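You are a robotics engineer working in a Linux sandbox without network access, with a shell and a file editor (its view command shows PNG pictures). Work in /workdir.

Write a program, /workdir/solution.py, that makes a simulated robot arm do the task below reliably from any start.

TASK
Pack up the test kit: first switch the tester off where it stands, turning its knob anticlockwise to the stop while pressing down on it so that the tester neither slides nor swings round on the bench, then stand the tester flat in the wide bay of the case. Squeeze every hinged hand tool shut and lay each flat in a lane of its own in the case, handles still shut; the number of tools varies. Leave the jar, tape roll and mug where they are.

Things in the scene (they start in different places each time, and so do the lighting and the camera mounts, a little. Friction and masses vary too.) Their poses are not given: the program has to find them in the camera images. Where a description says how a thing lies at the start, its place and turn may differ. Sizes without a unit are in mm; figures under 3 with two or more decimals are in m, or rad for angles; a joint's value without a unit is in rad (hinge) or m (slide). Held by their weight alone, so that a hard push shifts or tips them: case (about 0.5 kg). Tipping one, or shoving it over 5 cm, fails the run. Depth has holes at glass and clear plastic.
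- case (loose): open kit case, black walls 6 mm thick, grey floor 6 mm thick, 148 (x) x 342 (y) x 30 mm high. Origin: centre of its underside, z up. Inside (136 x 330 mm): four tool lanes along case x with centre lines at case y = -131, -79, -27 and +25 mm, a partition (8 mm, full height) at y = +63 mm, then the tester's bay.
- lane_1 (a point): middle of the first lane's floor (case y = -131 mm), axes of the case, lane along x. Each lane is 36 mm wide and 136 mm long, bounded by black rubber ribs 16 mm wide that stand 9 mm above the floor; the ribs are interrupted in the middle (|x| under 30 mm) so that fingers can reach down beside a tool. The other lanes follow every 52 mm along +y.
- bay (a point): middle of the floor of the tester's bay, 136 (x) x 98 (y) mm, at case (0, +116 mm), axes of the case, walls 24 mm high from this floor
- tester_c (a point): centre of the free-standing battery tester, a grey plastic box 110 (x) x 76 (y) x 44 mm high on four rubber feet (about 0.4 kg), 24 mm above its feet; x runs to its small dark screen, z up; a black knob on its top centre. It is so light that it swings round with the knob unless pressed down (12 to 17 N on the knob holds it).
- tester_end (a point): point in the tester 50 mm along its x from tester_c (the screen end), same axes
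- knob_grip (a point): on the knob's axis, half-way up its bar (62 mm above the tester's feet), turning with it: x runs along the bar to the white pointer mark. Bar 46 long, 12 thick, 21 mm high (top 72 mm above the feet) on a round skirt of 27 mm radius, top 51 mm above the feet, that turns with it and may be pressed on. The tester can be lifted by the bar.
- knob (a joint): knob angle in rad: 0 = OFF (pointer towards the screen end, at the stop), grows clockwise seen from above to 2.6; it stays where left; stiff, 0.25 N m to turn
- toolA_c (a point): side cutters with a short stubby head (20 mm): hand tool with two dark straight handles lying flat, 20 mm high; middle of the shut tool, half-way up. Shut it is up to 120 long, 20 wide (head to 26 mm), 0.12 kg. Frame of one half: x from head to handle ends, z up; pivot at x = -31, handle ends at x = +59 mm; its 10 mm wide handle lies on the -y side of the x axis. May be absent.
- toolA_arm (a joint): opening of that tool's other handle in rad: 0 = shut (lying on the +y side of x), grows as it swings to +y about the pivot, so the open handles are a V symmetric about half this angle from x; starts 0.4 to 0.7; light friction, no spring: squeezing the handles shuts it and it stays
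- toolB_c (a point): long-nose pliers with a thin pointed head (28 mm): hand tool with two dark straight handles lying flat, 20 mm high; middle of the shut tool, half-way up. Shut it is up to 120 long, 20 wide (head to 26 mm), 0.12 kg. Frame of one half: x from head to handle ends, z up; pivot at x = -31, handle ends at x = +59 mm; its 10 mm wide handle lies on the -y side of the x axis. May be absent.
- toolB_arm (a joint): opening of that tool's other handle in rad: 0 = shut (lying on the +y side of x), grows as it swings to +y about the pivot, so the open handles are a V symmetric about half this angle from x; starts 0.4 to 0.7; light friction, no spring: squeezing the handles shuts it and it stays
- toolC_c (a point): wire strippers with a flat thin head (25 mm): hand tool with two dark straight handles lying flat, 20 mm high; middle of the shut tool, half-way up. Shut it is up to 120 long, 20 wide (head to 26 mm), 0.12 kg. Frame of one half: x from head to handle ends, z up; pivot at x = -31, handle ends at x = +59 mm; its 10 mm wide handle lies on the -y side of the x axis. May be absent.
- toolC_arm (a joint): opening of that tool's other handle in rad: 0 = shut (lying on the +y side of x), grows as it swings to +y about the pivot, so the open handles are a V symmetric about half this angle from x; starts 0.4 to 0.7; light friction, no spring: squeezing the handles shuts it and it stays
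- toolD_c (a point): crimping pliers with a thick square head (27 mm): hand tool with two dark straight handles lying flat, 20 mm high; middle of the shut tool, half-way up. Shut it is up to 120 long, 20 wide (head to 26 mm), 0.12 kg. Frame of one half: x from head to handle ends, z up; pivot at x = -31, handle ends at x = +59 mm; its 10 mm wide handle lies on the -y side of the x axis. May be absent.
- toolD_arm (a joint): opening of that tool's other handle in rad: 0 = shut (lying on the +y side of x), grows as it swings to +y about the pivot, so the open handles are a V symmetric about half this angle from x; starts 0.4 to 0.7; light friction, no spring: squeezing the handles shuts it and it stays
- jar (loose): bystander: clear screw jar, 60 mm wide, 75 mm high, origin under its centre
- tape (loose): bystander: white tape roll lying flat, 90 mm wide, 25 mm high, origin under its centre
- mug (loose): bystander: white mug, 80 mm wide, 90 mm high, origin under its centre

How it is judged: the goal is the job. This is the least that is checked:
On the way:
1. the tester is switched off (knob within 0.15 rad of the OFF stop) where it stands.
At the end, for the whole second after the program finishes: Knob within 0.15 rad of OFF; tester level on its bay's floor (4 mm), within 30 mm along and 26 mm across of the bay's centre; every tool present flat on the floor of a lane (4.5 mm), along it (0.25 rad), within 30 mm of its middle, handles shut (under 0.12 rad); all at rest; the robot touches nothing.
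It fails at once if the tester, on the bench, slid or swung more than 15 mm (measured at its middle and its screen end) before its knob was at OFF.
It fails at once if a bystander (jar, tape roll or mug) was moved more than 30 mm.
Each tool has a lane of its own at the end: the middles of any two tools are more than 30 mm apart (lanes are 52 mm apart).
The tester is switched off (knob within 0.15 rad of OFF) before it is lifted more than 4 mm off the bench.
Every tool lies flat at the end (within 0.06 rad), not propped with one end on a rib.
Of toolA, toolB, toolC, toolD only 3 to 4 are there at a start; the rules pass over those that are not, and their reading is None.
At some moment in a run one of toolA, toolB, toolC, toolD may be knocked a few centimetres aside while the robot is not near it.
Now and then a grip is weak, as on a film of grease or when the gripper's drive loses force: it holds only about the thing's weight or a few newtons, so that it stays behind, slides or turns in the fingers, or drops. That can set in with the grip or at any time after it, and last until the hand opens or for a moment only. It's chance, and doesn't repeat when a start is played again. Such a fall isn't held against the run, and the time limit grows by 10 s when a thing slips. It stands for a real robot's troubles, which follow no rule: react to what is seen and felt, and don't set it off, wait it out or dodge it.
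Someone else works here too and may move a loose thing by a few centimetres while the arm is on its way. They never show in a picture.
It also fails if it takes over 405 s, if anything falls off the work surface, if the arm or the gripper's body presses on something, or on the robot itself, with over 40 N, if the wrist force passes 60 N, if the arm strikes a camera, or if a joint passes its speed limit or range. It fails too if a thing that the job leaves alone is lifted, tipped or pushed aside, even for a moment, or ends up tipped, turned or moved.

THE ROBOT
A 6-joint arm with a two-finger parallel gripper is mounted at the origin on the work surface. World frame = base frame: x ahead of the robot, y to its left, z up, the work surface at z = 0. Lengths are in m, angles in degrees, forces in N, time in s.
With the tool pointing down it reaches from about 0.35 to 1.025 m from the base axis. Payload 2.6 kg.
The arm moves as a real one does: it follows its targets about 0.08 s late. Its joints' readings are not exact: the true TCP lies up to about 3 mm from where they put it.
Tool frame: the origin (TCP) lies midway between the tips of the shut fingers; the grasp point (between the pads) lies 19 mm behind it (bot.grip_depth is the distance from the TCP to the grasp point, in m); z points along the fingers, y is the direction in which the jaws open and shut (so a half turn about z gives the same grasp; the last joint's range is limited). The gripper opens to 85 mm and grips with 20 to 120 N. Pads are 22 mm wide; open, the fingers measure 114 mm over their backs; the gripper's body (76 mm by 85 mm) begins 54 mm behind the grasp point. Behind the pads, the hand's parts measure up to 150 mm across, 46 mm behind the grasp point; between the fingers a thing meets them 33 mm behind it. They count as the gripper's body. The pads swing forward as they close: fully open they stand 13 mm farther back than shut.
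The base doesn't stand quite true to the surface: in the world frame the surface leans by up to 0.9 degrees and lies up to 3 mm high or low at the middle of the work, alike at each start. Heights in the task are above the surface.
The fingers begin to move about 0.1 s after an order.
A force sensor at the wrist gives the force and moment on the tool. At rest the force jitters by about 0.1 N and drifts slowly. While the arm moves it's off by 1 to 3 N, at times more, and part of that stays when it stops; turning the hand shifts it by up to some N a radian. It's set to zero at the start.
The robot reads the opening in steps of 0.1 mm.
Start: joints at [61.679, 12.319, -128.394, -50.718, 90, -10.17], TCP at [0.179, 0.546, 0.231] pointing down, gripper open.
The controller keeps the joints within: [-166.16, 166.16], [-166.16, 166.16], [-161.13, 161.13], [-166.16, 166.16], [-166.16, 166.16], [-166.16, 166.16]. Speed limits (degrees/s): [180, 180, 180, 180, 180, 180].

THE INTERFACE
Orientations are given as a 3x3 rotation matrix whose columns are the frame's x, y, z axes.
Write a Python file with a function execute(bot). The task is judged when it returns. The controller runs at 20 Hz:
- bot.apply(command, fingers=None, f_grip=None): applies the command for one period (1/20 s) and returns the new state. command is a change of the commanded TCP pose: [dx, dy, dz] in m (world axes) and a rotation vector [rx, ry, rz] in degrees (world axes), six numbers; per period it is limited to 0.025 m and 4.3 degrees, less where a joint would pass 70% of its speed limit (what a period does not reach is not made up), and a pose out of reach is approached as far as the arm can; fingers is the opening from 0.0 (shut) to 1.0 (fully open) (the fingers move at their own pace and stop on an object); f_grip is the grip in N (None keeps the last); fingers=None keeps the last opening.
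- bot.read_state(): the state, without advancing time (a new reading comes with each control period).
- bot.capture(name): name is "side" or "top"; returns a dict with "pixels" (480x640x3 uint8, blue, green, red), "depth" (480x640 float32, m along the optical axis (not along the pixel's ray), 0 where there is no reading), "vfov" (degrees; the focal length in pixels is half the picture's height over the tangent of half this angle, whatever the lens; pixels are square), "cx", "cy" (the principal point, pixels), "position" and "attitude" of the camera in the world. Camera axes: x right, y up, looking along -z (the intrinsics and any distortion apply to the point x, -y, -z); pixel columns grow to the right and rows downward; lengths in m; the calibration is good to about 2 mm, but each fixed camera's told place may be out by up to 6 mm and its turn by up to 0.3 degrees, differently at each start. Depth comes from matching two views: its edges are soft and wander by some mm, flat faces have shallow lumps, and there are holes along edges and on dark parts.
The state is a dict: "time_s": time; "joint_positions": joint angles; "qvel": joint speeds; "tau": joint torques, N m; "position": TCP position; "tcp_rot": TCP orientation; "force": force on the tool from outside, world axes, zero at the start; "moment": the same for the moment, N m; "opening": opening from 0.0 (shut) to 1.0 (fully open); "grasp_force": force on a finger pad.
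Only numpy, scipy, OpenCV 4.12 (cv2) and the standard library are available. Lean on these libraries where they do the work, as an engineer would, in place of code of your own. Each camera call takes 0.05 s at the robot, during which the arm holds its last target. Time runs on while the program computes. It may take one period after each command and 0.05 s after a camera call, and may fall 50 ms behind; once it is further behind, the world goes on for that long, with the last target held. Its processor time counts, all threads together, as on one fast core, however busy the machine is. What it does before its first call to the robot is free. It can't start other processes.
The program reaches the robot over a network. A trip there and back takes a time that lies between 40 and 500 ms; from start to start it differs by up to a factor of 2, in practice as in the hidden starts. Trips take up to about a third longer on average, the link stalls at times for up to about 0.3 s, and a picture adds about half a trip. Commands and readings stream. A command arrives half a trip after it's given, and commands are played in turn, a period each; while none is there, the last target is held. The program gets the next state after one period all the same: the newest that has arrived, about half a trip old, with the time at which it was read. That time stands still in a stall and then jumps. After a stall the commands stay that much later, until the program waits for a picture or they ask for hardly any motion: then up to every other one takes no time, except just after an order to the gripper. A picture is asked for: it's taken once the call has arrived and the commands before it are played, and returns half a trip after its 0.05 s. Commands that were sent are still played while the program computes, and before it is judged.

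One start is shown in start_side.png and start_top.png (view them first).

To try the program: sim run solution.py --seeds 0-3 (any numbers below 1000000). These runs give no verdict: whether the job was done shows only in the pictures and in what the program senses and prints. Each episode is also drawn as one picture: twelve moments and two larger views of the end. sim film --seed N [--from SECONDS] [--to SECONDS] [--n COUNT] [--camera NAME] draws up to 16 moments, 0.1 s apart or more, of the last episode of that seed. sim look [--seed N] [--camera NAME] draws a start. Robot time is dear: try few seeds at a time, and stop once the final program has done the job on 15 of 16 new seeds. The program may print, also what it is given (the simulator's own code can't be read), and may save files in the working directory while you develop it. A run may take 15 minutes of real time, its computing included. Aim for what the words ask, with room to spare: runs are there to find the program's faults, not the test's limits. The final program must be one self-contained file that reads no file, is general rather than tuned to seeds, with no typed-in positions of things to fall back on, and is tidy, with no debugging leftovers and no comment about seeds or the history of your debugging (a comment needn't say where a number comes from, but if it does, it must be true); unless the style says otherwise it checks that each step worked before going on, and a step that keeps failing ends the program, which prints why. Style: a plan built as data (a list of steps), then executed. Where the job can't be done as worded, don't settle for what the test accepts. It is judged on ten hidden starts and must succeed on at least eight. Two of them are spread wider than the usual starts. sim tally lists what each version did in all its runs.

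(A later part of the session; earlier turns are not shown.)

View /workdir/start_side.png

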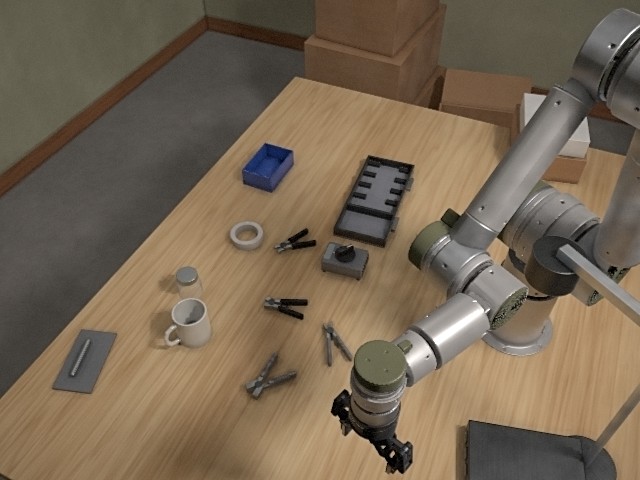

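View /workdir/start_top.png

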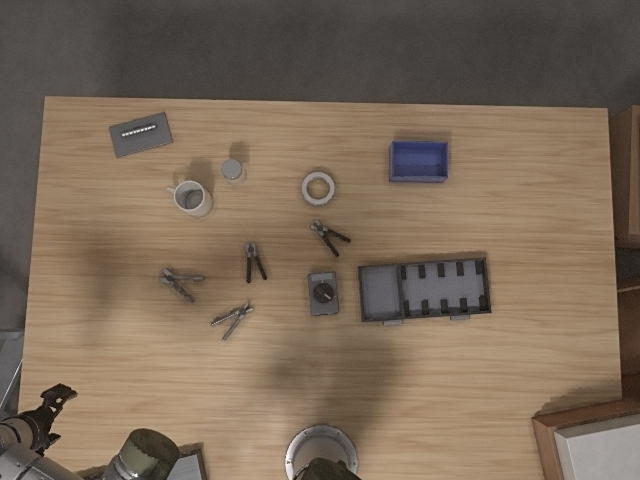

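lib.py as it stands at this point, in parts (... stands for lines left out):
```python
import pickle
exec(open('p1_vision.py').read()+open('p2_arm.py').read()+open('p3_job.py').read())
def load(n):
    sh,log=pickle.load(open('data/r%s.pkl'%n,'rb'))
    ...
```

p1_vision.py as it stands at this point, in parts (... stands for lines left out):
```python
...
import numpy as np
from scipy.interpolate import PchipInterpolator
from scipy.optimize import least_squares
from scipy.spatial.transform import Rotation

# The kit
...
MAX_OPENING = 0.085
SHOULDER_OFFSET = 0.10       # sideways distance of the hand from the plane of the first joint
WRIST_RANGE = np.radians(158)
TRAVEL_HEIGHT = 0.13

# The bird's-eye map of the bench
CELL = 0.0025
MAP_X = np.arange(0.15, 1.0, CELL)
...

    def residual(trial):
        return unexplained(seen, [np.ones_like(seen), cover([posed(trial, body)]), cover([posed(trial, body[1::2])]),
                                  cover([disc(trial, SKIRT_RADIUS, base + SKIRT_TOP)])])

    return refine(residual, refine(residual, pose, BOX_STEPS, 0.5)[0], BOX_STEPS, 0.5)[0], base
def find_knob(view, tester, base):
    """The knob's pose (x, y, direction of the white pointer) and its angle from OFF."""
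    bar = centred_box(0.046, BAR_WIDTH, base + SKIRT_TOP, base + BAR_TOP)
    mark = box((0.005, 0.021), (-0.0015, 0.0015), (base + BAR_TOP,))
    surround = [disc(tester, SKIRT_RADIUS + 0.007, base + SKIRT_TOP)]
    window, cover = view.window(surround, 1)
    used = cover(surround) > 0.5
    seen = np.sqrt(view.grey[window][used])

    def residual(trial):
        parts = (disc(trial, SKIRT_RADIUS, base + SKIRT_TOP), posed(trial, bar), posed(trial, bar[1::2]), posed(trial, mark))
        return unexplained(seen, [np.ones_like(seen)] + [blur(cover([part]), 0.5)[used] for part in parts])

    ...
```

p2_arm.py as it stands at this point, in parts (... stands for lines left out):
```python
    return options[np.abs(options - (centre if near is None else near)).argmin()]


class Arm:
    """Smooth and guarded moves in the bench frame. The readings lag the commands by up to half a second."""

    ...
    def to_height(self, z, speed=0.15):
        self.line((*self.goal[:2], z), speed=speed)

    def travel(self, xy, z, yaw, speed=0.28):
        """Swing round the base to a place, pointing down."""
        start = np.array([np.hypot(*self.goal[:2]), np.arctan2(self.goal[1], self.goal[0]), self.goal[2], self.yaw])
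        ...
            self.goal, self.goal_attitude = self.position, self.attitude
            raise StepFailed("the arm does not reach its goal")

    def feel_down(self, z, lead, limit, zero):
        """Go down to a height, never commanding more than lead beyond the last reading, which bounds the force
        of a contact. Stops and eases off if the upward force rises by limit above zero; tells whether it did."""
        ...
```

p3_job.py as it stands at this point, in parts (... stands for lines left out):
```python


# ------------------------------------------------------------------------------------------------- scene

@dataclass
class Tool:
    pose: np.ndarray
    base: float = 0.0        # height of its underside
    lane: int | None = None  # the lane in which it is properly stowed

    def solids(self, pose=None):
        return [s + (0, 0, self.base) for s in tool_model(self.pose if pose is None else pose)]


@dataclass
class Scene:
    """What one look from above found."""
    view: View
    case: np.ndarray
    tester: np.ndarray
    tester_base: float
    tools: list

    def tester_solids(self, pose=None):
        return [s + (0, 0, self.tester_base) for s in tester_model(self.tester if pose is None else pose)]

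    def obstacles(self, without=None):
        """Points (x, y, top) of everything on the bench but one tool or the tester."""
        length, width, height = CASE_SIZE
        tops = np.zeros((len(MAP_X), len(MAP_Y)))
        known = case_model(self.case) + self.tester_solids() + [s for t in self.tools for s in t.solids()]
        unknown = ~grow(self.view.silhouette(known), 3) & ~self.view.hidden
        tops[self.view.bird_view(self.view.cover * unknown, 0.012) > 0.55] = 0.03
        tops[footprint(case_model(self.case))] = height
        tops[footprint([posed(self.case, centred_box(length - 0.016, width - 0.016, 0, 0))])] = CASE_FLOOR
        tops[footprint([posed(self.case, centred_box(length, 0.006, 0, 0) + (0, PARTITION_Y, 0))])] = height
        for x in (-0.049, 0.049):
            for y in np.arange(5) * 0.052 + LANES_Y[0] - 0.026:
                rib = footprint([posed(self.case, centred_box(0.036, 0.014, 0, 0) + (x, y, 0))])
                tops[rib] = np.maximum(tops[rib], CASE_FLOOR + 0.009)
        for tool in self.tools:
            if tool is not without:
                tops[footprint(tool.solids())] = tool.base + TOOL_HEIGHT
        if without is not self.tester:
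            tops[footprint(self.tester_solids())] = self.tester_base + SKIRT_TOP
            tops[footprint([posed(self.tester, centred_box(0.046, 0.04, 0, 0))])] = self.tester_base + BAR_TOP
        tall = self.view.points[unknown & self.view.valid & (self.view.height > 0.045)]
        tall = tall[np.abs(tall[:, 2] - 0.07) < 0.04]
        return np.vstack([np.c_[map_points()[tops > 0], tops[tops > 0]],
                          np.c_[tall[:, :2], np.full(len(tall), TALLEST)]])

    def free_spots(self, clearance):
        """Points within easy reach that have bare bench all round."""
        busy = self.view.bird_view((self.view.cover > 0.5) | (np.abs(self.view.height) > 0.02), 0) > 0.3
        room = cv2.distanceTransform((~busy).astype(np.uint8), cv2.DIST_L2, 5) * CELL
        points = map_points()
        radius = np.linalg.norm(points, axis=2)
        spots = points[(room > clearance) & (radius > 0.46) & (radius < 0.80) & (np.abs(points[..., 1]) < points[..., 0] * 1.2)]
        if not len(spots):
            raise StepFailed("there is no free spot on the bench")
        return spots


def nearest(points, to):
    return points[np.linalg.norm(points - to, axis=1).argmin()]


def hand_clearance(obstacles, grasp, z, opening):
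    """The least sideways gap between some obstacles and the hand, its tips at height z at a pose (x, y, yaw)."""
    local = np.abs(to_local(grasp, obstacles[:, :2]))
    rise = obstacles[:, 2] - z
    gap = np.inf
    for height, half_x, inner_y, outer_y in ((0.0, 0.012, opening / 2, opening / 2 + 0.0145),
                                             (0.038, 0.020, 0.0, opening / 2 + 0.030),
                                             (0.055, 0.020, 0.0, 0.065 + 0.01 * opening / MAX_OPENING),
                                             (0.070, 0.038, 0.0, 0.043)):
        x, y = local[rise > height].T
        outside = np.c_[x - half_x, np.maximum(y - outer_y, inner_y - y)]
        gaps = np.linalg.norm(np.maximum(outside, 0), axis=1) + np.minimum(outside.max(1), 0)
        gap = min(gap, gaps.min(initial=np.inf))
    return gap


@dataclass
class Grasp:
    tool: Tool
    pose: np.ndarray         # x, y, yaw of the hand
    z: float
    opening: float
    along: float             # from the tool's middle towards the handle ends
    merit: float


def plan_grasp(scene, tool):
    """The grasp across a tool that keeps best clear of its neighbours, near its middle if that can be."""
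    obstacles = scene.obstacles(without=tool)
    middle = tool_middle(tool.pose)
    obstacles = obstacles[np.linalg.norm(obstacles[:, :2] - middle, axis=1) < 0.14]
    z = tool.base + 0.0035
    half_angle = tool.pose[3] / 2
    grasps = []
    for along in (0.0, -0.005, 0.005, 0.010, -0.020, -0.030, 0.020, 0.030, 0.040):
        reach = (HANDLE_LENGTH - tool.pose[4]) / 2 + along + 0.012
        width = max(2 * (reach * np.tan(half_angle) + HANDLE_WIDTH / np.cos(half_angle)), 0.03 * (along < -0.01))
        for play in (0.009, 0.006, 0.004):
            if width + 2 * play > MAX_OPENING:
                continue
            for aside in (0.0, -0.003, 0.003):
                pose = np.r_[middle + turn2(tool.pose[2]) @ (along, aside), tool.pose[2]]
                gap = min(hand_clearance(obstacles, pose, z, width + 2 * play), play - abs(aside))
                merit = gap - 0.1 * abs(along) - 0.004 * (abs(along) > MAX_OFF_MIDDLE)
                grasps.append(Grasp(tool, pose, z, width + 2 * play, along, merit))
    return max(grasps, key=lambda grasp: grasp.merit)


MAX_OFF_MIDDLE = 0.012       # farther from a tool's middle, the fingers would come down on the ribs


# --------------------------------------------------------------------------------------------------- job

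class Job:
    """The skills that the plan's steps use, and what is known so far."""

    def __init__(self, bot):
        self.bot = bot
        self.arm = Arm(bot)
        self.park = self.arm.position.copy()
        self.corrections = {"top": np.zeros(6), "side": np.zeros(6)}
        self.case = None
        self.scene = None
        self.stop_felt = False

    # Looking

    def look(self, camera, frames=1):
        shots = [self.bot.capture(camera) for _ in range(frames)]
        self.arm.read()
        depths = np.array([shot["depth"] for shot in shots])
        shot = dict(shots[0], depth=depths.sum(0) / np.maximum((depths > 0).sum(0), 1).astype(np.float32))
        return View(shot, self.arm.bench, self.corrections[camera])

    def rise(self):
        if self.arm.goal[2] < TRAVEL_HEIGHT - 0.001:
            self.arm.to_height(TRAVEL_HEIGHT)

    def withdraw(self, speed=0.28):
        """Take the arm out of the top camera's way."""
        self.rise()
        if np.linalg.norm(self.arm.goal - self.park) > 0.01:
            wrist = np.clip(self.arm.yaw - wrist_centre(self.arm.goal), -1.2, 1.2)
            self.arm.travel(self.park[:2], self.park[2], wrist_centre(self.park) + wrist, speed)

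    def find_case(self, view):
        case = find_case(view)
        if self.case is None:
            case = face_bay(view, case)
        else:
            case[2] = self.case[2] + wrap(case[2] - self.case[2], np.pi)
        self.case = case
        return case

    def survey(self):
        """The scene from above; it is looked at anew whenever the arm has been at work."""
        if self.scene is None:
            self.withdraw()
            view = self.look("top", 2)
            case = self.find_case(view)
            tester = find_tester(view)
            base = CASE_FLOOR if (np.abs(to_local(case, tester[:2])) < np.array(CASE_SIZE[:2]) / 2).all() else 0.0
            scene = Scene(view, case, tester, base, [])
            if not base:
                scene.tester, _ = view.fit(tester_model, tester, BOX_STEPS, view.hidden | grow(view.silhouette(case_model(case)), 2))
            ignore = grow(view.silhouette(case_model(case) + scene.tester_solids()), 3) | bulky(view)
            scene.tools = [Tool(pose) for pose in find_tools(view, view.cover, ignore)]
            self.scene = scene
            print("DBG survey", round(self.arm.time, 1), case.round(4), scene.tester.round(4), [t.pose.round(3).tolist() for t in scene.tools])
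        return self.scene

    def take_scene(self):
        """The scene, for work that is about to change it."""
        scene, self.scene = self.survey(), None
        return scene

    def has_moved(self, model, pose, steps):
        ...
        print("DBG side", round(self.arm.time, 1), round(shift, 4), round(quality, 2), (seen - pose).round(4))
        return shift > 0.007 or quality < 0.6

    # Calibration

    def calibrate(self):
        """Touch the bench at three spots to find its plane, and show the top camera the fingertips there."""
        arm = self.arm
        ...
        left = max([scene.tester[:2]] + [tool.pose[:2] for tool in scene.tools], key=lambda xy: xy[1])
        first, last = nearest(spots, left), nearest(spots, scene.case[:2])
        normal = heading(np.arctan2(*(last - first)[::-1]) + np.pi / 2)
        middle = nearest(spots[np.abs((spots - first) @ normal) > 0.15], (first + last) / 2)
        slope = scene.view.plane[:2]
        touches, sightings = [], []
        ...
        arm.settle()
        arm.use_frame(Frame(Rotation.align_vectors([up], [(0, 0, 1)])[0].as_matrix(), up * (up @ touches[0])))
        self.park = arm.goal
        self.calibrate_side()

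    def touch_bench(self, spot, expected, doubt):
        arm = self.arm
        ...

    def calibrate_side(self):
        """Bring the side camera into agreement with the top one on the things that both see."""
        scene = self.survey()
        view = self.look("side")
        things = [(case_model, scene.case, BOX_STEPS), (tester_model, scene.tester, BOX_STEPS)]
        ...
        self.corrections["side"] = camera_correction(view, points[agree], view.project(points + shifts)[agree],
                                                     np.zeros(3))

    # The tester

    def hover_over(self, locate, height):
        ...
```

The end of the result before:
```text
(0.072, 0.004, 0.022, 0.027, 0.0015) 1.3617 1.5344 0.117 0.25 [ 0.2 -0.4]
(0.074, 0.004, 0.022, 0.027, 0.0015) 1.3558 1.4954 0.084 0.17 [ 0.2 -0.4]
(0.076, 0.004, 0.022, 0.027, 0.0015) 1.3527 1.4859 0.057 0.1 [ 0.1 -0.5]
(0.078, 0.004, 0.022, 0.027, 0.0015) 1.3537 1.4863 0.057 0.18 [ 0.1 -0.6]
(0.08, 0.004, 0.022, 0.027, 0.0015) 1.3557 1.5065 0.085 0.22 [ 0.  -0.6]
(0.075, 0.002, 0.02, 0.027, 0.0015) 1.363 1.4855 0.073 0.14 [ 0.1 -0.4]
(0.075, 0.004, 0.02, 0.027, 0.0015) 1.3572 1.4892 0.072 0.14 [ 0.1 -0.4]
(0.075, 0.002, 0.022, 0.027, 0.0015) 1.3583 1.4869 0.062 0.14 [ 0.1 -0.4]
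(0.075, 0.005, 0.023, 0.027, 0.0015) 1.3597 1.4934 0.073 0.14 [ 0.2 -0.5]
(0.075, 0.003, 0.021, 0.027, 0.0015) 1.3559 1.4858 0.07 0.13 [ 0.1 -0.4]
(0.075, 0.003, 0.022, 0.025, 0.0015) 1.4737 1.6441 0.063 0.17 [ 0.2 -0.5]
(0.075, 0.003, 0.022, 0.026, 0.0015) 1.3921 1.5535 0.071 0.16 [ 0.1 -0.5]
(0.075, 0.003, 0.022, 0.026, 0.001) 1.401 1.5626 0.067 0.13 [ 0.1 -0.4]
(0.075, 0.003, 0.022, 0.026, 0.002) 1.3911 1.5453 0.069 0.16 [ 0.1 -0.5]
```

```bash
cd /workdir; python3 - <<'E'
s=open('p1_vision.py').read()
s=s.replace("mark = box((0.005, 0.021), (-0.0015, 0.0015), (base + BAR_TOP,))","mark = box((0.003, 0.022), (-0.0015, 0.0015), (base + BAR_TOP + 0.0015,))\n    rim = base + (TESTER_TOP + SKIRT_TOP) / 2")
s=s.replace("surround = [disc(tester, SKIRT_RADIUS + 0.007, base + SKIRT_TOP)]","surround = [disc(tester, SKIRT_RADIUS + 0.007, rim)]")
s=s.replace("parts = (disc(trial, SKIRT_RADIUS, base + SKIRT_TOP), posed","parts = (disc(trial, SKIRT_RADIUS, rim), posed")
s=s.replace("cover([disc(trial, SKIRT_RADIUS, base + SKIRT_TOP)])","cover([disc(trial, SKIRT_RADIUS, base + TESTER_TOP)])")
s=s.replace("TALLEST =","RIB_HEIGHT = 0.009\nTALLEST =")
s=s.replace("TRAVEL_HEIGHT = 0.13","TRAVEL_HEIGHT = 0.13\nMIN_REACH = 0.375\nTIME_LIMIT = 405.0")
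open('p1_vision.py','w').write(s)

s=open('p2_arm.py').read()
a=s.index("    def travel("); b=s.index("    def feel_down")
s=s[:a]+'''    def travel(self, xy, z, yaw, speed=0.28, via=()):
        """Swing round the base to a place, pointing down, by way of some points."""
        curve, length = polar_curve([self.goal[:2], *via, xy])
        start = np.array([self.goal[2], self.yaw])
        change = (z, yaw) - start

        def path(share):
            height, hand_yaw = start + share * change
            return (*curve(share), height), pointing_down(hand_yaw)

        length = np.hypot(length, change[0])
        self._follow(path, max(length / speed, np.sqrt(length / speed), abs(change[1]) / 0.85))

    def trim(self, tolerance=0.001):
        """Come to rest and take out what is left between the commanded and the measured pose."""
        goal, attitude = self.goal, self.goal_attitude
        self.settle()
        for _ in range(2):
            if np.linalg.norm(self.position - goal) > tolerance:
                self.goal, self.goal_attitude = self.position, self.attitude
                self.line(goal, attitude)
                self.settle()
        if np.linalg.norm(self.position - goal) > 0.005:
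            self.goal, self.goal_attitude = self.position, self.attitude
            raise StepFailed("the arm does not reach its goal")

'''+s[b:]
s=s.replace("class Arm:",'''def polar_curve(points):
    """A smooth curve through some points that bends round the base. Returns it, over 0 to 1, and its length."""
    points = np.array(points)
    polar = np.c_[np.hypot(*points.T), np.arctan2(points[:, 1], points[:, 0])]
    legs = np.hypot(np.diff(polar[:, 0]), np.diff(polar[:, 1]) * (polar[1:, 0] + polar[:-1, 0]) / 2) + 1e-6
    spline = PchipInterpolator(np.r_[0, np.cumsum(legs)] / legs.sum(), polar)

    def curve(share):
        radius, bearing = spline(share).T
        return (radius * heading(bearing)).T

    return curve, legs.sum()


class Arm:''')
open('p2_arm.py','w').write(s)

s=open('p3_job.py').read()
calib=s[s.index("    # Calibration"):s.index("    # The tester")]
calib=calib.replace("middle = nearest(spots[np.abs((spots - first) @ normal) > 0.15], (first + last) / 2)",
"""off_line = np.minimum(np.abs((spots - first) @ normal), 0.15)
        middle = spots[(np.linalg.norm(spots - (first + last) / 2, axis=1) - 10 * off_line).argmin()]""")
calib=calib.replace("""        self.calibrate_side()
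""","""        self.empty = None
""").replace("""        scene = self.survey()
        view = self.look("side")""","""        scene = self.survey()
        view = self.look("side")""").replace("def calibrate(self)","def calibrate_top(self)")
clear=s[s.index("def nearest("):s.index("@dataclass\nclass Grasp")]
new='''

# ------------------------------------------------------------------------------------------------- scene

@dataclass
class Tool:
    pose: np.ndarray
    base: float = 0.0        # height of its underside
    lane: int | None = None  # the lane in which it is properly stowed

    def solids(self, pose=None):
        return [s + (0, 0, self.base) for s in tool_model(self.pose if pose is None else pose)]


@dataclass
class Scene:
    """What one look from above found."""
    view: View
    case: np.ndarray
    tester: np.ndarray
    tester_base: float
    tools: list

    def tester_solids(self, pose=None):
        return [s + (0, 0, self.tester_base) for s in tester_model(self.tester if pose is None else pose)]

    def knob(self):
        return find_knob(self.view, self.tester, self.tester_base)

    def obstacles(self, without=None):
        """Points (x, y, top, foreign) of everything on the bench but one tool or the tester.
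        Foreign points belong to things that are not part of the kit."""
        length, width, height = CASE_SIZE
        known = case_model(self.case) + self.tester_solids() + [s for t in self.tools for s in t.solids()]
        unknown = ~grow(self.view.silhouette(known), 4) & ~self.view.hidden
        low = map_points()[self.view.bird_view(self.view.cover * unknown, 0.012) > 0.6]
        tall = self.view.points[unknown & self.view.valid & (self.view.height > 0.045)]
        tall = tall[np.abs(tall[:, 2] - 0.07) < 0.04, :2]

        def part(size, x=0.0, y=0.0):
            return posed(self.case, centred_box(*size, 0, 0) + (x, y, 0))

        ribs = [part((0.036, 0.014), x, y) for x in (-0.049, 0.049) for y in np.r_[LANES_Y, LANES_Y[0] - 0.052] + 0.026]
        layers = [(case_model(self.case), height), ([part((length - 0.016, width - 0.016))], CASE_FLOOR),
                  (ribs, CASE_FLOOR + RIB_HEIGHT), ([part((length, 0.006), y=PARTITION_Y)], height)]
        layers += [(tool.solids(), tool.base + TOOL_HEIGHT) for tool in self.tools if tool is not without]
        if without is not self.tester:
            layers += [(self.tester_solids(), self.tester_base + SKIRT_TOP),
                       ([disc(self.tester, 0.023, 0)], self.tester_base + BAR_TOP)]
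        tops = np.zeros((len(MAP_X), len(MAP_Y)))
        for solids, top in layers:
            tops[footprint(solids)] = top
        return np.vstack([np.c_[map_points()[tops > 0], tops[tops > 0], np.zeros((tops > 0).sum())],
                          np.c_[low, np.tile((0.03, 1), (len(low), 1))],
                          np.c_[tall, np.tile((TALLEST, 1), (len(tall), 1))]])

    def free_spots(self, clearance):
        """Points within easy reach that have bare bench all round, and more of it towards tall things."""
        def room(busy):
            free = self.view.bird_view(busy, 0) < 0.3
            return cv2.distanceTransform(free.astype(np.uint8), cv2.DIST_L2, 5) * CELL

        height = self.view.height
        clear = (room((self.view.cover > 0.5) | (np.abs(height) > 0.02)) > clearance) & (room(height > 0.04) > 0.11)
        points = map_points()
        radius = np.linalg.norm(points, axis=2)
        spots = points[clear & (radius > 0.46) & (radius < 0.80) & (np.abs(points[..., 1]) < 1.2 * points[..., 0])]
        if not len(spots):
            raise StepFailed("there is no free spot on the bench")
        return spots

    def lane_of(self, tool, trusted):
        """The lane in which a tool lies flat, straight and shut, or None.
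        The camera's word is asked less strictly for the trusted lanes, where the hand has felt it to be so."""
        ends = to_local(self.case, to_bench(tool.pose, [(-tool.pose[4], 0), (HANDLE_LENGTH, 0)]))
        lane = int(np.abs(np.array(LANES_Y) - ends[:, 1].mean()).argmin())
        aside, along, opening, base = (0.014, 0.080, 0.25, 0.022) if lane in trusted else (0.006, 0.068, 0.07, 0.007)
        fits = (np.abs(ends - (0, LANES_Y[lane])) < (along, aside)).all()
        return lane if fits and tool.pose[3] < opening and tool.base < base else None

    def free_lane(self, tool):
        """A lane that no other tool lies in or across: the one under the tool if there is such, else the first."""
        others = [to_local(self.case, to_bench(t.pose, [(x, 0) for x in np.linspace(-0.025, 0.09, 12)]))
                  for t in self.tools if t is not tool]
        points = np.vstack(others + [np.zeros((0, 2))])
        free = [lane for lane, y in enumerate(LANES_Y) if not (np.abs(points - (0, y)) < (0.07, 0.03)).all(1).any()]
        here = to_local(self.case, tool_middle(tool.pose))[1]
        return min(free, key=lambda lane: abs(LANES_Y[lane] - here) if tool.base else lane, default=None)


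'''+clear+'''@dataclass
class Grasp:
    tool: Tool
    pose: np.ndarray         # x, y, yaw of the hand
    z: float
    opening: float
    along: float             # from the middle of the shut tool towards the handle ends
    merit: float
    gap: float               # between the hand and the things that are not part of the kit

    MAX_OFF_MIDDLE = 0.012   # any farther, the fingers would come down on the ribs


def plan_grasp(scene, tool):
    """The grasp across a tool that keeps best clear of its neighbours, near its middle if that can be."""
    obstacles = scene.obstacles(without=tool)
    # An open tool creeps towards its head as it is squeezed.
    from_pivot = (HANDLE_LENGTH - tool.pose[4]) / 2 - 0.008 * tool.pose[3]
    middle = to_bench(tool.pose, (from_pivot, 0))
    obstacles = obstacles[np.linalg.norm(obstacles[:, :2] - middle, axis=1) < 0.14]
    foreign = obstacles[obstacles[:, 3] > 0]
    z = tool.base + 0.0035
    half_angle = tool.pose[3] / 2
    grasps = []
    for along in (0.0, -0.005, 0.005, 0.010, -0.020, -0.030, 0.020, 0.030, 0.040):
        reach = from_pivot + along + 0.012
        width = max(2 * (reach * np.tan(half_angle) + HANDLE_WIDTH / np.cos(half_angle)), 0.03 * (along < -0.01))
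        for play in (0.009, 0.006, 0.004):
            opening = width + 2 * play
            for aside in (0.0, -0.003, 0.003) if opening < MAX_OPENING else ():
                pose = np.r_[middle + turn2(tool.pose[2]) @ (along, aside), tool.pose[2]]
                foreign_gap = hand_clearance(foreign, pose, z, opening)
                gap = min(hand_clearance(obstacles, pose, z, opening), foreign_gap - 0.003, play - abs(aside))
                merit = gap - 0.1 * abs(along) - 0.003 * (abs(along) > Grasp.MAX_OFF_MIDDLE)
                grasps.append(Grasp(tool, pose, z, opening, along, merit, foreign_gap))
    if not grasps:
        raise StepFailed("a tool is open too wide for the fingers")
    return max(grasps, key=lambda grasp: grasp.merit)


def plan_route(obstacles, case, start, end):
    """Via points and the height of the highest thing passed over, for carrying something to a place.
    Passing beside the case is preferred to passing over tall or foreign things, on which a load must not fall."""
    routes = [[]]
    here, there = to_local(case, start), to_local(case, end)
    for x in (-0.14, 0.14):
        routes += [[(x, there[1])], [(x, BAY_Y + 0.04), (x, there[1] + 0.02)]]
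    tree = cKDTree(obstacles[:, :2])
    best = (np.inf, [], TALLEST)
    for route in routes:
        via = [to_bench(case, point) for point in route]
        curve, length = polar_curve([start, *via, end])
        points = curve(np.linspace(0, 1, 40))
        if via and np.linalg.norm(via, axis=1).min() < MIN_REACH:
            continue
        under = [obstacles[near] for near in tree.query_ball_point(points, 0.035)]
        risky = np.mean([((below[:, 2] > 0.045) | (below[:, 3] > 0)).any() for below in under])
        cost = length * (1 + 8 * risky)
        if cost < best[0]:
            near = np.concatenate([np.array(found, int) for found in tree.query_ball_point(points, 0.075)])
            best = (cost, via, obstacles[near, 2].max(initial=0))
    return best[1:]


# --------------------------------------------------------------------------------------------------- job

@dataclass
class Load:
    """Something between the fingers."""
    width: float
    drop: float              # from the fingertips down to its underside
    sag: float               # how much lower it may hang if it slips
    release: float           # the opening at which it is let go


class Job:
    """The skills that the plan's steps use, and what is known so far."""

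    PRESS = 14.5             # N, on the knob while it is turned

    def __init__(self, bot):
        self.bot = bot
        self.arm = Arm(bot)
        self.park = self.arm.position.copy()
        self.corrections = {"top": np.zeros(6), "side": np.zeros(6)}
        self.scene = None            # the last survey, while it holds
        self.empty = None            # a survey with the case still empty
        self.case = None
        self.tool_count = 0
        self.load = None
        self.stop_felt = False
        self.tester_seated = False
        self.trusted_lanes = set()

    # Looking

    def look(self, camera, frames=1):
        shots = [self.bot.capture(camera) for _ in range(frames)]
        self.arm.read()
        depths = np.array([shot["depth"] for shot in shots])
        shot = dict(shots[0], depth=depths.sum(0) / np.maximum((depths > 0).sum(0), 1).astype(np.float32))
        return View(shot, self.arm.bench, self.corrections[camera])

    def withdraw(self, speed=0.28):
        """Take the arm out of the top camera's way."""
        arm = self.arm
        clear = TRAVEL_HEIGHT + (self.load.drop if self.load else 0)
        if arm.goal[2] < clear - 0.001:
            arm.to_height(clear)
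        if np.linalg.norm(arm.goal - self.park) > 0.01:
            wrist = np.clip(arm.yaw - wrist_centre(arm.goal), -1.2, 1.2)
            arm.travel(self.park[:2], self.park[2], wrist_centre(self.park) + wrist, speed)

    def locate_case(self, view):
        case = find_case(view)
        if self.case is None:
            case = face_bay(view, case)
        else:
            case[2] = self.case[2] + wrap(case[2] - self.case[2], np.pi)
        self.case = case
        return case

    def survey(self):
        """The scene from above; it is looked at anew whenever the arm has been at work."""
        if self.scene is not None:
            return self.scene
        self.withdraw()
        view = self.look("top", 2)
        case = self.locate_case(view)
        case_pixels = grow(view.silhouette(case_model(case)), 3)
        tester, base = find_tester(view), 0.0
        if (np.abs(to_local(case, tester[:2])) < np.array(CASE_SIZE[:2]) / 2 + 0.02).all():
            tester, base = fit_tester_in_case(view, tester)
        else:
            tester, _ = view.fit(tester_model, tester, BOX_STEPS, view.hidden | case_pixels)
        scene = Scene(view, case, tester, base, [])
        others = grow(view.silhouette(scene.tester_solids()), 3) | view.hidden
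        scene.tools = [Tool(pose) for pose in find_bench_tools(view, others | case_pixels | bulky(view))]
        self.tool_count = min(max(self.tool_count, len(scene.tools)), len(LANES_Y))
        if self.empty is None:
            self.empty = scene
        elif len(scene.tools) < self.tool_count:
            others |= view.silhouette([s for tool in scene.tools for s in tool.solids()])
            background = empty_case(view, case, self.empty.view, self.empty.case)
            for found in find_case_tools(view, case, background, grow(others, 2), self.tool_count - len(scene.tools)):
                tool = Tool(*found)
                lane = scene.lane_of(tool, self.trusted_lanes)
                tool.lane = None if lane in [other.lane for other in scene.tools] else lane
                scene.tools.append(tool)
        print("DBG survey", round(self.arm.time, 1), case.round(3), scene.tester.round(4), round(base, 3), "bench", sum(t.base == 0 for t in scene.tools), [(t.lane, (to_local(case, tool_middle(t.pose)) * 1000 - (0, 0 if t.lane is None else LANES_Y[t.lane] * 1000)).round().tolist(), round(float(wrap(t.pose[2] - case[2])), 2), round(float(t.pose[3]), 2), round(float(t.base), 3)) for t in scene.tools if t.base])
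        self.scene = scene
        return scene

    def take_scene(self):
        """The scene, for work that is about to change it."""
        scene, self.scene = self.survey(), None
        return scene

    def has_moved(self, model, pose, steps):
        """Whether the side camera, looking under the hand, misses a thing at its place."""
        view = self.look("side")
        hand = [solid @ self.arm.goal_attitude.T + self.arm.goal for solid in HAND_ENVELOPE]
        seen, quality = search(view, model, pose, steps, view.hidden | view.silhouette(hand), 22)
        shift = np.linalg.norm(np.vstack(model(seen)) - np.vstack(model(pose)), axis=1).mean()
        if shift > .004 or quality < .85: print("DBG side", round(self.arm.time, 1), round(shift, 4), round(quality, 2), (seen - pose).round(4))
        return shift > 0.007 or quality < 0.6

'''+calib+'''    # Picking up and putting down

    def hover_over(self, choose, height):
        """Bring the hand over a thing, and start anew if it was moved meanwhile.

        choose(scene) gives the hand's pose (x, y, yaw), the arguments for has_moved, and a result to return."""
        previous = np.full(2, np.inf)
        for _ in range(4):
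            scene = self.take_scene()
            hand, (model, pose, steps), result = choose(scene)
            self.arm.travel(hand[:2], height, hand[2])
            if np.linalg.norm(previous - pose[:2]) < 0.004 or not self.has_moved(model, pose, steps):
                return scene, result
            previous = pose[:2]
        raise StepFailed("the thing does not stay in its place")

    def check_held(self):
        if self.arm.opening < self.load.width - 0.006:
            self.load = None
            raise StepFailed("it slipped out of the fingers")

    def carry(self, obstacles, xy, yaw):
        """Lift the load and take it to above a place, high enough even if it has slipped."""
        arm = self.arm
        via, top = plan_route(obstacles, self.case, arm.goal[:2], xy)
        z = max(top, CASE_SIZE[2]) + self.load.drop + self.load.sag + 0.005
        if arm.goal[2] < z:
            arm.to_height(z, speed=0.08)
        self.check_held()
        arm.travel(xy, z, yaw, 0.19, via)
        self.check_held()

    def carry_to_case(self, obstacles, target):
        """Carry the load to above a point of the case, following the case if it was moved meanwhile."""
        for _ in range(3):
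            case = self.case
            xy = to_bench(case, target)
            self.carry(obstacles, xy, grip_yaw(xy, case[2], self.arm.yaw))
            if not self.has_moved(case_model, case, BOX_STEPS):
                return
            self.withdraw(0.2)
            self.locate_case(self.look("top"))
            if np.linalg.norm((self.case - case) * (1, 1, 0.15)) < 0.004:
                return self.carry(obstacles, xy, grip_yaw(xy, case[2], self.arm.yaw))
            obstacles = np.vstack([obstacles, np.c_[to_bench(self.case, to_local(case, obstacles[:, :2])), obstacles[:, 2:]]
                                   [(np.abs(to_local(case, obstacles[:, :2])) < np.array(CASE_SIZE[:2]) / 2).all(1)]])
        raise StepFailed("the case does not stay in its place")

    def lower(self, floor, rim):
        """Lower the load past a rim until it rests. Returns how far above its height on the floor that is,
        or None if nothing was felt. A load that has turned in the fingers is pressed level again."""
        arm, load = self.arm, self.load
        z = floor + load.drop
        arm.to_height(min(arm.goal[2], rim + load.drop + load.sag), speed=0.08)
        arm.settle()
        zero = arm.mean_load()[2]
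        self.check_held()
        hit = arm.feel_down(rim + load.drop + 0.005, 0.008, 4.0, zero)
        if not hit:
            arm.trim()
            hit = arm.feel_down(z + 0.004, 0.0032, 4.0, zero) or arm.feel_down(z - 0.009, 0.0016, 4.0, zero)
        if hit and arm.position[2] > z + 0.003:
            print("DBG early", round(arm.position[2] - z, 4))
            arm.settle()
            hit = arm.feel_down(z - 0.002, 0.0024, 13.0, zero)
        self.check_held()
        print("DBG down", round(arm.time, 1), hit, round(arm.position[2] - z, 4), round(arm.opening, 4))
        return arm.position[2] - z if hit else None

    def let_go(self):
        arm = self.arm
        arm.move_fingers(self.load.release, speed=0.04)
        self.load = None
        arm.to_height(arm.goal[2] + 0.025, speed=0.06)

    def put_in_case(self, obstacles, target):
        """Put the load down at a point of the case. Tells whether it was felt to rest squarely on the floor."""
        self.carry_to_case(obstacles, target)
        above = self.lower(CASE_FLOOR, CASE_SIZE[2])
        if above is not None and above > 0.017:
            raise StepFailed("it does not go down into the case")
        seated = above is not None and abs(above) < 0.004 and self.arm.opening < self.load.width + 0.001
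        self.let_go()
        return seated

    def put_aside(self, scene):
        """Put the load down on a free piece of bench, from where it can be picked up afresh."""
        spot = nearest(scene.free_spots(0.085), self.arm.goal[:2])
        self.carry(scene.obstacles(), spot, grip_yaw(spot, self.arm.yaw, self.arm.yaw))
        self.lower(0.0, 0.005)
        self.let_go()

    def recover(self):
        """After a failed attempt, get the hand empty and clear of everything."""
        arm = self.arm
        self.scene = None
        if self.load is not None:
            self.withdraw(0.2)
            try:
                self.put_aside(self.take_scene())
            except StepFailed:
                if self.load is not None:
                    raise
        elif arm.goal[2] < TALLEST and arm.fingers == 0 and arm.opening > 0.004:
            arm.move_fingers(arm.opening + 0.012)
        self.withdraw()

    # The tester

    def straddle_bar(self, to_turn):
        """Lower the open fingers on both sides of the knob's bar, to just above the skirt."""
        arm = self.arm

        def choose(scene):
            knob, angle = scene.knob()
            xy = (knob[:2] + scene.tester[:2]) / 2 if scene.tester_base == 0 else knob[:2]
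            if to_turn:
                yaw = grip_yaw(xy, knob[2], wrist_centre(xy) - angle / 2)
            else:
                yaw = grip_yaw(xy, scene.tester[2] if scene.tester_base == 0 else knob[2])
            thing = (case_model, scene.case) if scene.tester_base else (tester_model, scene.tester)
            return (*xy, yaw), (*thing, BOX_STEPS), angle

        arm.set_fingers(0.036, 20)
        scene, angle = self.hover_over(choose, 0.17)
        tilted = scene.tester_base > CASE_FLOOR
        arm.to_height(scene.tester_base + BAR_TOP + (0.012 if tilted else 0.003))
        arm.trim(0.0007)
        if arm.feel_down(scene.tester_base + SKIRT_TOP + 0.004, 0.003, 4.0, arm.mean_load()[2]):
            if arm.position[2] > scene.tester_base + BAR_TOP - 0.008:
                raise StepFailed("the fingers came down on something beside the knob")
            arm.to_height(arm.position[2] + 0.003)
        return scene, angle

    def switch_off(self):
        arm = self.arm
        self.stop_felt = False
        scene, angle = self.straddle_bar(to_turn=True)
        off_yaw = arm.yaw + angle
        arm.trim(0.0007)
        arm.move_fingers(0.019)
        zero = arm.mean_load()
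        if not arm.feel_down(scene.tester_base + SKIRT_TOP - 0.004, 0.0012, 7.0, zero[2]):
            raise StepFailed("the fingers do not meet the knob's skirt")
        print("DBG skirt", arm.position.round(4), (arm.force - zero[:3]).round(1), round(angle, 2))
        arm.move_fingers(0, 60, speed=0.03)
        if abs(arm.opening - BAR_WIDTH) > 0.004:
            raise StepFailed("the fingers do not shut on the knob's bar")
        self.stop_felt = self.turn_to_stop(off_yaw, zero)
        arm.to_height(arm.goal[2] + 0.7 * self.PRESS / arm.STIFFNESS)
        arm.move_fingers(0.034)

    def turn_to_stop(self, off_yaw, zero):
        """Turn the gripped knob anticlockwise, only while it is pressed down. Tells whether the stop was felt."""
        arm = self.arm
        last_yaw = min(off_yaw + 0.14, wrist_centre(arm.goal) + WRIST_RANGE)
        deadline = arm.time + 30
        rate, torques, fresh = 0.0, [], True
        DBG = []
        while arm.yaw < last_yaw:
            force, torque = arm.force - zero[:3], zero[5] - arm.moment[2]
            left = off_yaw - arm.yaw
            if rate: DBG.append([*force, torque])
            if arm.opening > BAR_WIDTH + 0.005 or arm.time > deadline:
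                raise StepFailed("the fingers lost their hold on the knob")
            if len(torques) > 10 and left < 0.2 and torque > max(np.median(torques[-40:]), 0.2) + 0.13:
                print("DBG stop", round(arm.time, 1), round(left, 3), round(torque, 3), "F", np.percentile(np.array(DBG)[:, 2], (0, 10, 50, 90, 100)).round(1), np.hypot(*np.array(DBG).T[:2]).max().round(1), np.median(torques).round(2))
                arm.line(arm.goal, pointing_down(arm.yaw - 0.02))
                return True
            wanted = np.clip(left - 0.03, 0.06, 0.3) if force[2] > 12 and fresh else 0.0
            rate = min(wanted, rate + 0.05)
            if rate:
                torques.append(torque)
            # Hold the press, and give way to any sideways force too large to be the sensor's own error.
            excess = force - (*force[:2] * min(1, 7 / (np.hypot(*force[:2]) + 1e-6)), self.PRESS)
            give = np.clip(excess / arm.STIFFNESS * (0.05, 0.05, 0.09), -0.00008, 0.00008) * fresh
            fresh = arm.step(arm.goal + give, pointing_down(arm.yaw + rate * PERIOD))
        return False

    def knob_is_off(self):
        print("DBG knob", round(self.survey().knob()[1], 3))
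        return self.survey().knob()[1] < (0.17 if self.stop_felt else 0.05)

    def stow_tester(self):
        arm = self.arm
        self.tester_seated = False
        scene, _ = self.straddle_bar(to_turn=False)
        arm.move_fingers(0, 60)
        if abs(arm.opening - BAR_WIDTH) > 0.004:
            raise StepFailed("the fingers do not shut on the knob's bar")
        self.load = Load(BAR_WIDTH, arm.goal[2] - scene.tester_base, sag=0.025, release=0.034)
        self.tester_seated = self.put_in_case(scene.obstacles(without=scene.tester), (0, BAY_Y))

    def tester_is_stowed(self):
        scene = self.survey()
        corners = to_local(scene.case, scene.tester_solids()[0][:, :2]) - (0, BAY_Y)
        slack = 0.008 if self.tester_seated else 0.003
        return scene.tester_base == CASE_FLOOR and (np.abs(corners) < (0.068 + slack, 0.049 + slack)).all()

    # The tools

    def stow_tool(self):
        """Squeeze one tool shut and lay it in a lane. Tools that lie astray in the case come first."""
        arm = self.arm

        def choose(scene):
            grasps = [plan_grasp(scene, tool) for tool in scene.tools if tool.lane is None]
            if not grasps:
                raise StepFailed("a tool is missing from the pictures")
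            grasp = max(grasps, key=lambda g: (g.gap > 0, g.tool.base > 0, g.merit))
            if grasp.gap < 0:
                raise StepFailed("the hand cannot get at a tool without touching something that must stay")
            arm.set_fingers(grasp.opening, 20)
            tool = grasp.tool
            thing = (case_model, scene.case, BOX_STEPS) if tool.base else (tool_model, tool.pose, TOOL_STEPS[:3] + (0, 0))
            return (*grasp.pose[:2], grip_yaw(grasp.pose[:2], grasp.pose[2])), thing, grasp

        scene, grasp = self.hover_over(choose, 0.15)
        tool = grasp.tool
        print("DBG grasp", round(arm.time, 1), tool.pose.round(3), round(grasp.opening, 3), grasp.along, round(grasp.merit, 4), round(grasp.gap, 3))
        self.trusted_lanes &= {other.lane for other in scene.tools}
        arm.to_height(max(tool.base + TOOL_HEIGHT, (CASE_SIZE[2] + 0.008) * (tool.base > 0)) + 0.003 + tool.base / 3)
        arm.trim()
        if arm.feel_down(grasp.z, 0.003, 4.0, arm.mean_load()[2]):
            if arm.position[2] > tool.base + TOOL_HEIGHT - 0.008:
                raise StepFailed("the fingers came down on something beside the tool")
            arm.to_height(arm.position[2] + 0.003)
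        arm.move_fingers(0, 30, speed=0.05)
        if not 0.015 < arm.opening < (0.0215 if grasp.along > -0.01 else 0.03):
            raise StepFailed("the handles are not shut between the fingers")
        self.load = Load(2 * HANDLE_WIDTH, arm.goal[2] - tool.base, sag=0.055, release=0.030)
        lane = scene.free_lane(tool)
        if lane is None or abs(grasp.along) > Grasp.MAX_OFF_MIDDLE:
            return self.put_aside(scene)
        forward = np.sign(np.cos(arm.yaw - grasp.pose[2]))
        xy = to_bench(self.case, (0, LANES_Y[lane]))
        forward *= np.sign(np.cos(grip_yaw(xy, self.case[2], arm.yaw) - self.case[2]))
        if self.put_in_case(scene.obstacles(without=tool), (forward * grasp.along, LANES_Y[lane])):
            self.trusted_lanes.add(lane)

    def tools_stowed(self):
        return sum(tool.lane is not None for tool in self.survey().tools)


# -------------------------------------------------------------------------------------------------- plan

@dataclass
class Step:
    """An action, and the check that it has worked. A step without a check raises StepFailed by itself."""
    name: str
    action: Callable[[], None]
    done: Callable[[], bool] | None = None
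    attempts: int = 4


def make_plan(job):
    calibration = [Step("calibrate the top camera and feel the bench", job.calibrate_top, attempts=2),
                   Step("calibrate the side camera", job.calibrate_side, attempts=2)]
    tester = [Step("switch the tester off", job.switch_off, job.knob_is_off),
              Step("stand the tester in its bay", job.stow_tester, job.tester_is_stowed)]
    tools = [Step(f"stow tool {number}", job.stow_tool, lambda n=number: job.tools_stowed() >= min(n, job.tool_count))
             for number in range(1, len(LANES_Y) + 1)]
    # The tester's steps come again as a last inspection: a step that is found done is passed over.
    return calibration + tester + tools + tester


def run_step(job, step):
    """Try a step until its check passes. Raises StepFailed if it keeps failing."""
    reason = None
    for attempt in range(step.attempts + 1):
        try:
            if step.done and step.done():
                return
            if attempt == step.attempts:
                break
            if job.arm.time > TIME_LIMIT - 20:
                reason = "there is no time left"
                break
            step.action()
            if step.done is None:
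                return
            reason = "the pictures do not show it done"
        except StepFailed as failure:
            reason = str(failure)
            print(f"{job.arm.time:.0f} s, {step.name}: {reason}")
            job.recover()
    raise StepFailed(reason)


def execute(bot):
    job = Job(bot)
    for step in make_plan(job):
        try:
            run_step(job, step)
        except StepFailed as failure:
            print(f"Stopped: could not {step.name}: {failure}")
            return
    print(f"Packed the tester and {job.tool_count} tools in {job.arm.time:.0f} s")
'''
open('p3_job.py','w').write(new)
s=open('p1_vision.py').read()
s=s.replace("from scipy.spatial.transform","from scipy.spatial import cKDTree\nfrom scipy.spatial.transform")
open('p1_vision.py','w').write(s)
E
sed -i '/DBG tips\|DBG plane/d' p3_job.py
cat > t7.py <<'E'
from lib import *
import glob,time
for f in sorted(glob.glob('data/g*')):
    g=pickle.load(open(f,'rb'))
    v=View(g['top'][0],Frame(),np.zeros(6)); pl=v.plane
    n=np.array([-pl[0],-pl[1],1]); B=Frame(Rotation.align_vectors([n],[[0,0,1]])[0].as_matrix(),np.array([.55,0,0]));B.origin-=B.rotation@[.55,0,0]
    class Bot:
        def read_state(s): return g['s']
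        def capture(s,n): return g[n][0]
    j=Job(Bot()); j.arm.use_frame(B); j.park=j.arm.goal; sc=j.survey(); t=time.process_time()
    G=[plan_grasp(sc,t) for t in sc.tools]; t1=time.process_time()
    print('   ',[(g.along,round(float(g.merit*1000)),round(float(min(g.gap,1)*1000))) for g in G],round(t1-t,2),len(sc.free_spots(.085)))
    sc.tester=np.r_[to_bench(sc.case,(0,BAY_Y)),sc.case[2]]; sc.tester_base=.006; t=time.process_time()
    R=[plan_route(sc.obstacles(tl),sc.case,tool_middle(tl.pose),to_bench(sc.case,(0,LANES_Y[i]))) for i,tl in enumerate(sc.tools)]
    print('   ',[([to_local(sc.case,p).round(2).tolist() for p in r[0]],float(r[1])) for r in R],round(time.process_time()-t,2))
E
OPENBLAS_NUM_THREADS=1 python3 t7.py
```

```text
DBG survey 0.0 [ 0.463 -0.268  0.107] [0.4924 0.0111 2.2308] 0.0 bench 4 []
    [(0.0, 9, 1000), (0.0, 9, 1000), (0.0, 9, 1000), (0.0, 9, 15)] 0.31 10420
    [([[0.14, -0.13]], 0.03), ([[0.14, -0.08]], 0.03), ([[0.14, -0.03]], 0.03), ([[0.14, 0.16], [0.14, 0.05]], 0.078)] 0.27
DBG survey 0.0 [ 0.512 -0.295  6.165] [0.5523 0.1641 0.7703] 0.0 bench 4 []
    [(0.0, 9, 1000), (0.0, 9, 1000), (0.0, 9, 1000), (0.0, 9, 1000)] 0.24 3175
    [([[-0.14, 0.16], [-0.14, -0.11]], 0.03), ([[-0.14, 0.16], [-0.14, -0.06]], 0.095), ([[-0.14, 0.16], [-0.14, -0.01]], 0.03), ([[-0.14, 0.16], [-0.14, 0.04]], 0.095)] 0.23
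DBG survey 0.0 [ 0.53  -0.304  6.227] [0.4717 0.0067 0.5369] 0.0 bench 4 []
    [(0.0, 9, 1000), (0.0, 9, 1000), (0.0, 9, 1000), (0.0, 9, 33)] 0.24 1883
    [([[0.14, 0.16], [0.14, -0.11]], 0.03), ([[0.14, 0.16], [0.14, -0.06]], 0.03), ([], 0.078), ([[0.14, 0.16], [0.14, 0.05]], 0.078)] 0.24
DBG survey 0.0 [ 0.465 -0.203  0.02 ] [0.6256 0.0095 0.6768] 0.0 bench 3 []
    [(0.0, 9, 1000), (0.0, 9, 92), (0.0, 9, 1000)] 0.2 12030
    [([[-0.14, -0.13]], 0.078), ([], 0.095), ([[-0.14, -0.03]], 0.078)] 0.21
DBG survey 0.0 [ 0.528 -0.234  6.176] [0.4391 0.4814 1.3303] 0.0 bench 4 []
    [(0.0, 9, 1000), (0.0, 9, 1000), (0.0, 9, 1000), (0.0, 9, 32)] 0.25 4307
    [([[-0.14, 0.16], [-0.14, -0.11]], 0.03), ([[-0.14, 0.16], [-0.14, -0.06]], 0.03), ([[-0.14, 0.16], [-0.14, -0.01]], 0.03), ([[0.14, 0.16], [0.14, 0.05]], 0.078)] 0.27
DBG survey 0.0 [ 0.54  -0.329  6.185] [0.4112 0.3677 2.7062] 0.0 bench 4 []
    [(0.0, 9, 1000), (0.0, 9, 1000), (0.0, 9, 1000), (0.0, 9, 42)] 0.21 4729
    [([[-0.14, 0.16], [-0.14, -0.11]], 0.03), ([[-0.14, 0.16], [-0.14, -0.06]], 0.03), ([[-0.14, 0.16], [-0.14, -0.01]], 0.03), ([[0.14, 0.16], [0.14, 0.04]], 0.095)] 0.25
DBG survey 0.0 [ 0.52  -0.253  6.22 ] [0.5377 0.2737 2.033 ] 0.0 bench 4 []
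    [(0.0, 9, 1000), (0.0, 9, 52), (0.0, 9, 1000), (0.0, 9, 31)] 0.28 3384
    [([[-0.14, 0.16], [-0.14, -0.11]], 0.03), ([[0.14, 0.16], [0.14, -0.06]], 0.095), ([[0.14, 0.16], [0.14, -0.01]], 0.03), ([[0.14, 0.16], [0.14, 0.05]], 0.078)] 0.27
DBG survey 0.0 [ 0.606 -0.202 -0.024] [0.5087 0.3396 0.8963] 0.0 bench 4 []
    [(0.0, 9, 1000), (0.0, 9, 1000), (0.0, 9, 1000), (0.0, 9, 43)] 0.3 9471
    [([[-0.14, 0.16], [-0.14, -0.11]], 0.095), ([[-0.14, 0.16], [-0.14, -0.06]], 0.056999999999999995), ([[-0.14, 0.16], [-0.14, -0.01]], 0.056999999999999995), ([[-0.14, 0.16], [-0.14, 0.04]], 0.078)] 0.25
DBG survey 0.0 [ 0.492 -0.277  0.066] [0.3874 0.2934 1.0674] 0.0 bench 4 []
    [(0.0, 9, 1000), (0.0, 9, 1000), (0.0, 9, 60), (0.0, 9, 63)] 0.29 3301
    [([[0.14, 0.16], [0.14, -0.11]], 0.03), ([], 0.056999999999999995), ([[0.14, 0.16], [0.14, -0.01]], 0.03), ([[0.14, 0.16], [0.14, 0.05]], 0.078)] 0.27
DBG survey 0.0 [ 0.488 -0.223  0.065] [0.4233 0.2346 0.3413] 0.0 bench 4 []
    [(0.0, 9, 1000), (0.0, 9, 1000), (0.0, 9, 41), (0.0, 9, 1000)] 0.32 8349
    [([[0.14, -0.13]], 0.03), ([[0.14, 0.16], [0.14, -0.06]], 0.03), ([[0.14, 0.16], [0.14, -0.01]], 0.03), ([[0.14, 0.16], [0.14, 0.04]], 0.078)] 0.26
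DBG survey 0.0 [ 0.523 -0.269  6.195] [0.5906 0.0346 2.5336] 0.0 bench 4 []
    [(0.0, 9, 1000), (0.0, 9, 1000), (0.0, 9, 1000), (0.0, 9, 46)] 0.34 3973
    [([[-0.14, 0.16], [-0.14, -0.11]], 0.03), ([[-0.14, 0.16], [-0.14, -0.06]], 0.03), ([[-0.14, 0.16], [-0.14, -0.01]], 0.03), ([[-0.14, 0.16], [-0.14, 0.05]], 0.078)] 0.27
DBG survey 0.0 [ 0.439 -0.314  6.171] [0.555  0.2779 2.8321] 0.0 bench 3 []
    [(0.0, 9, 1000), (0.0, 9, 1000), (0.0, 9, 1000)] 0.19 6960
    [([[0.14, 0.16], [0.14, -0.11]], 0.03), ([], 0.095), ([[0.14, 0.16], [0.14, -0.01]], 0.03)] 0.2
```

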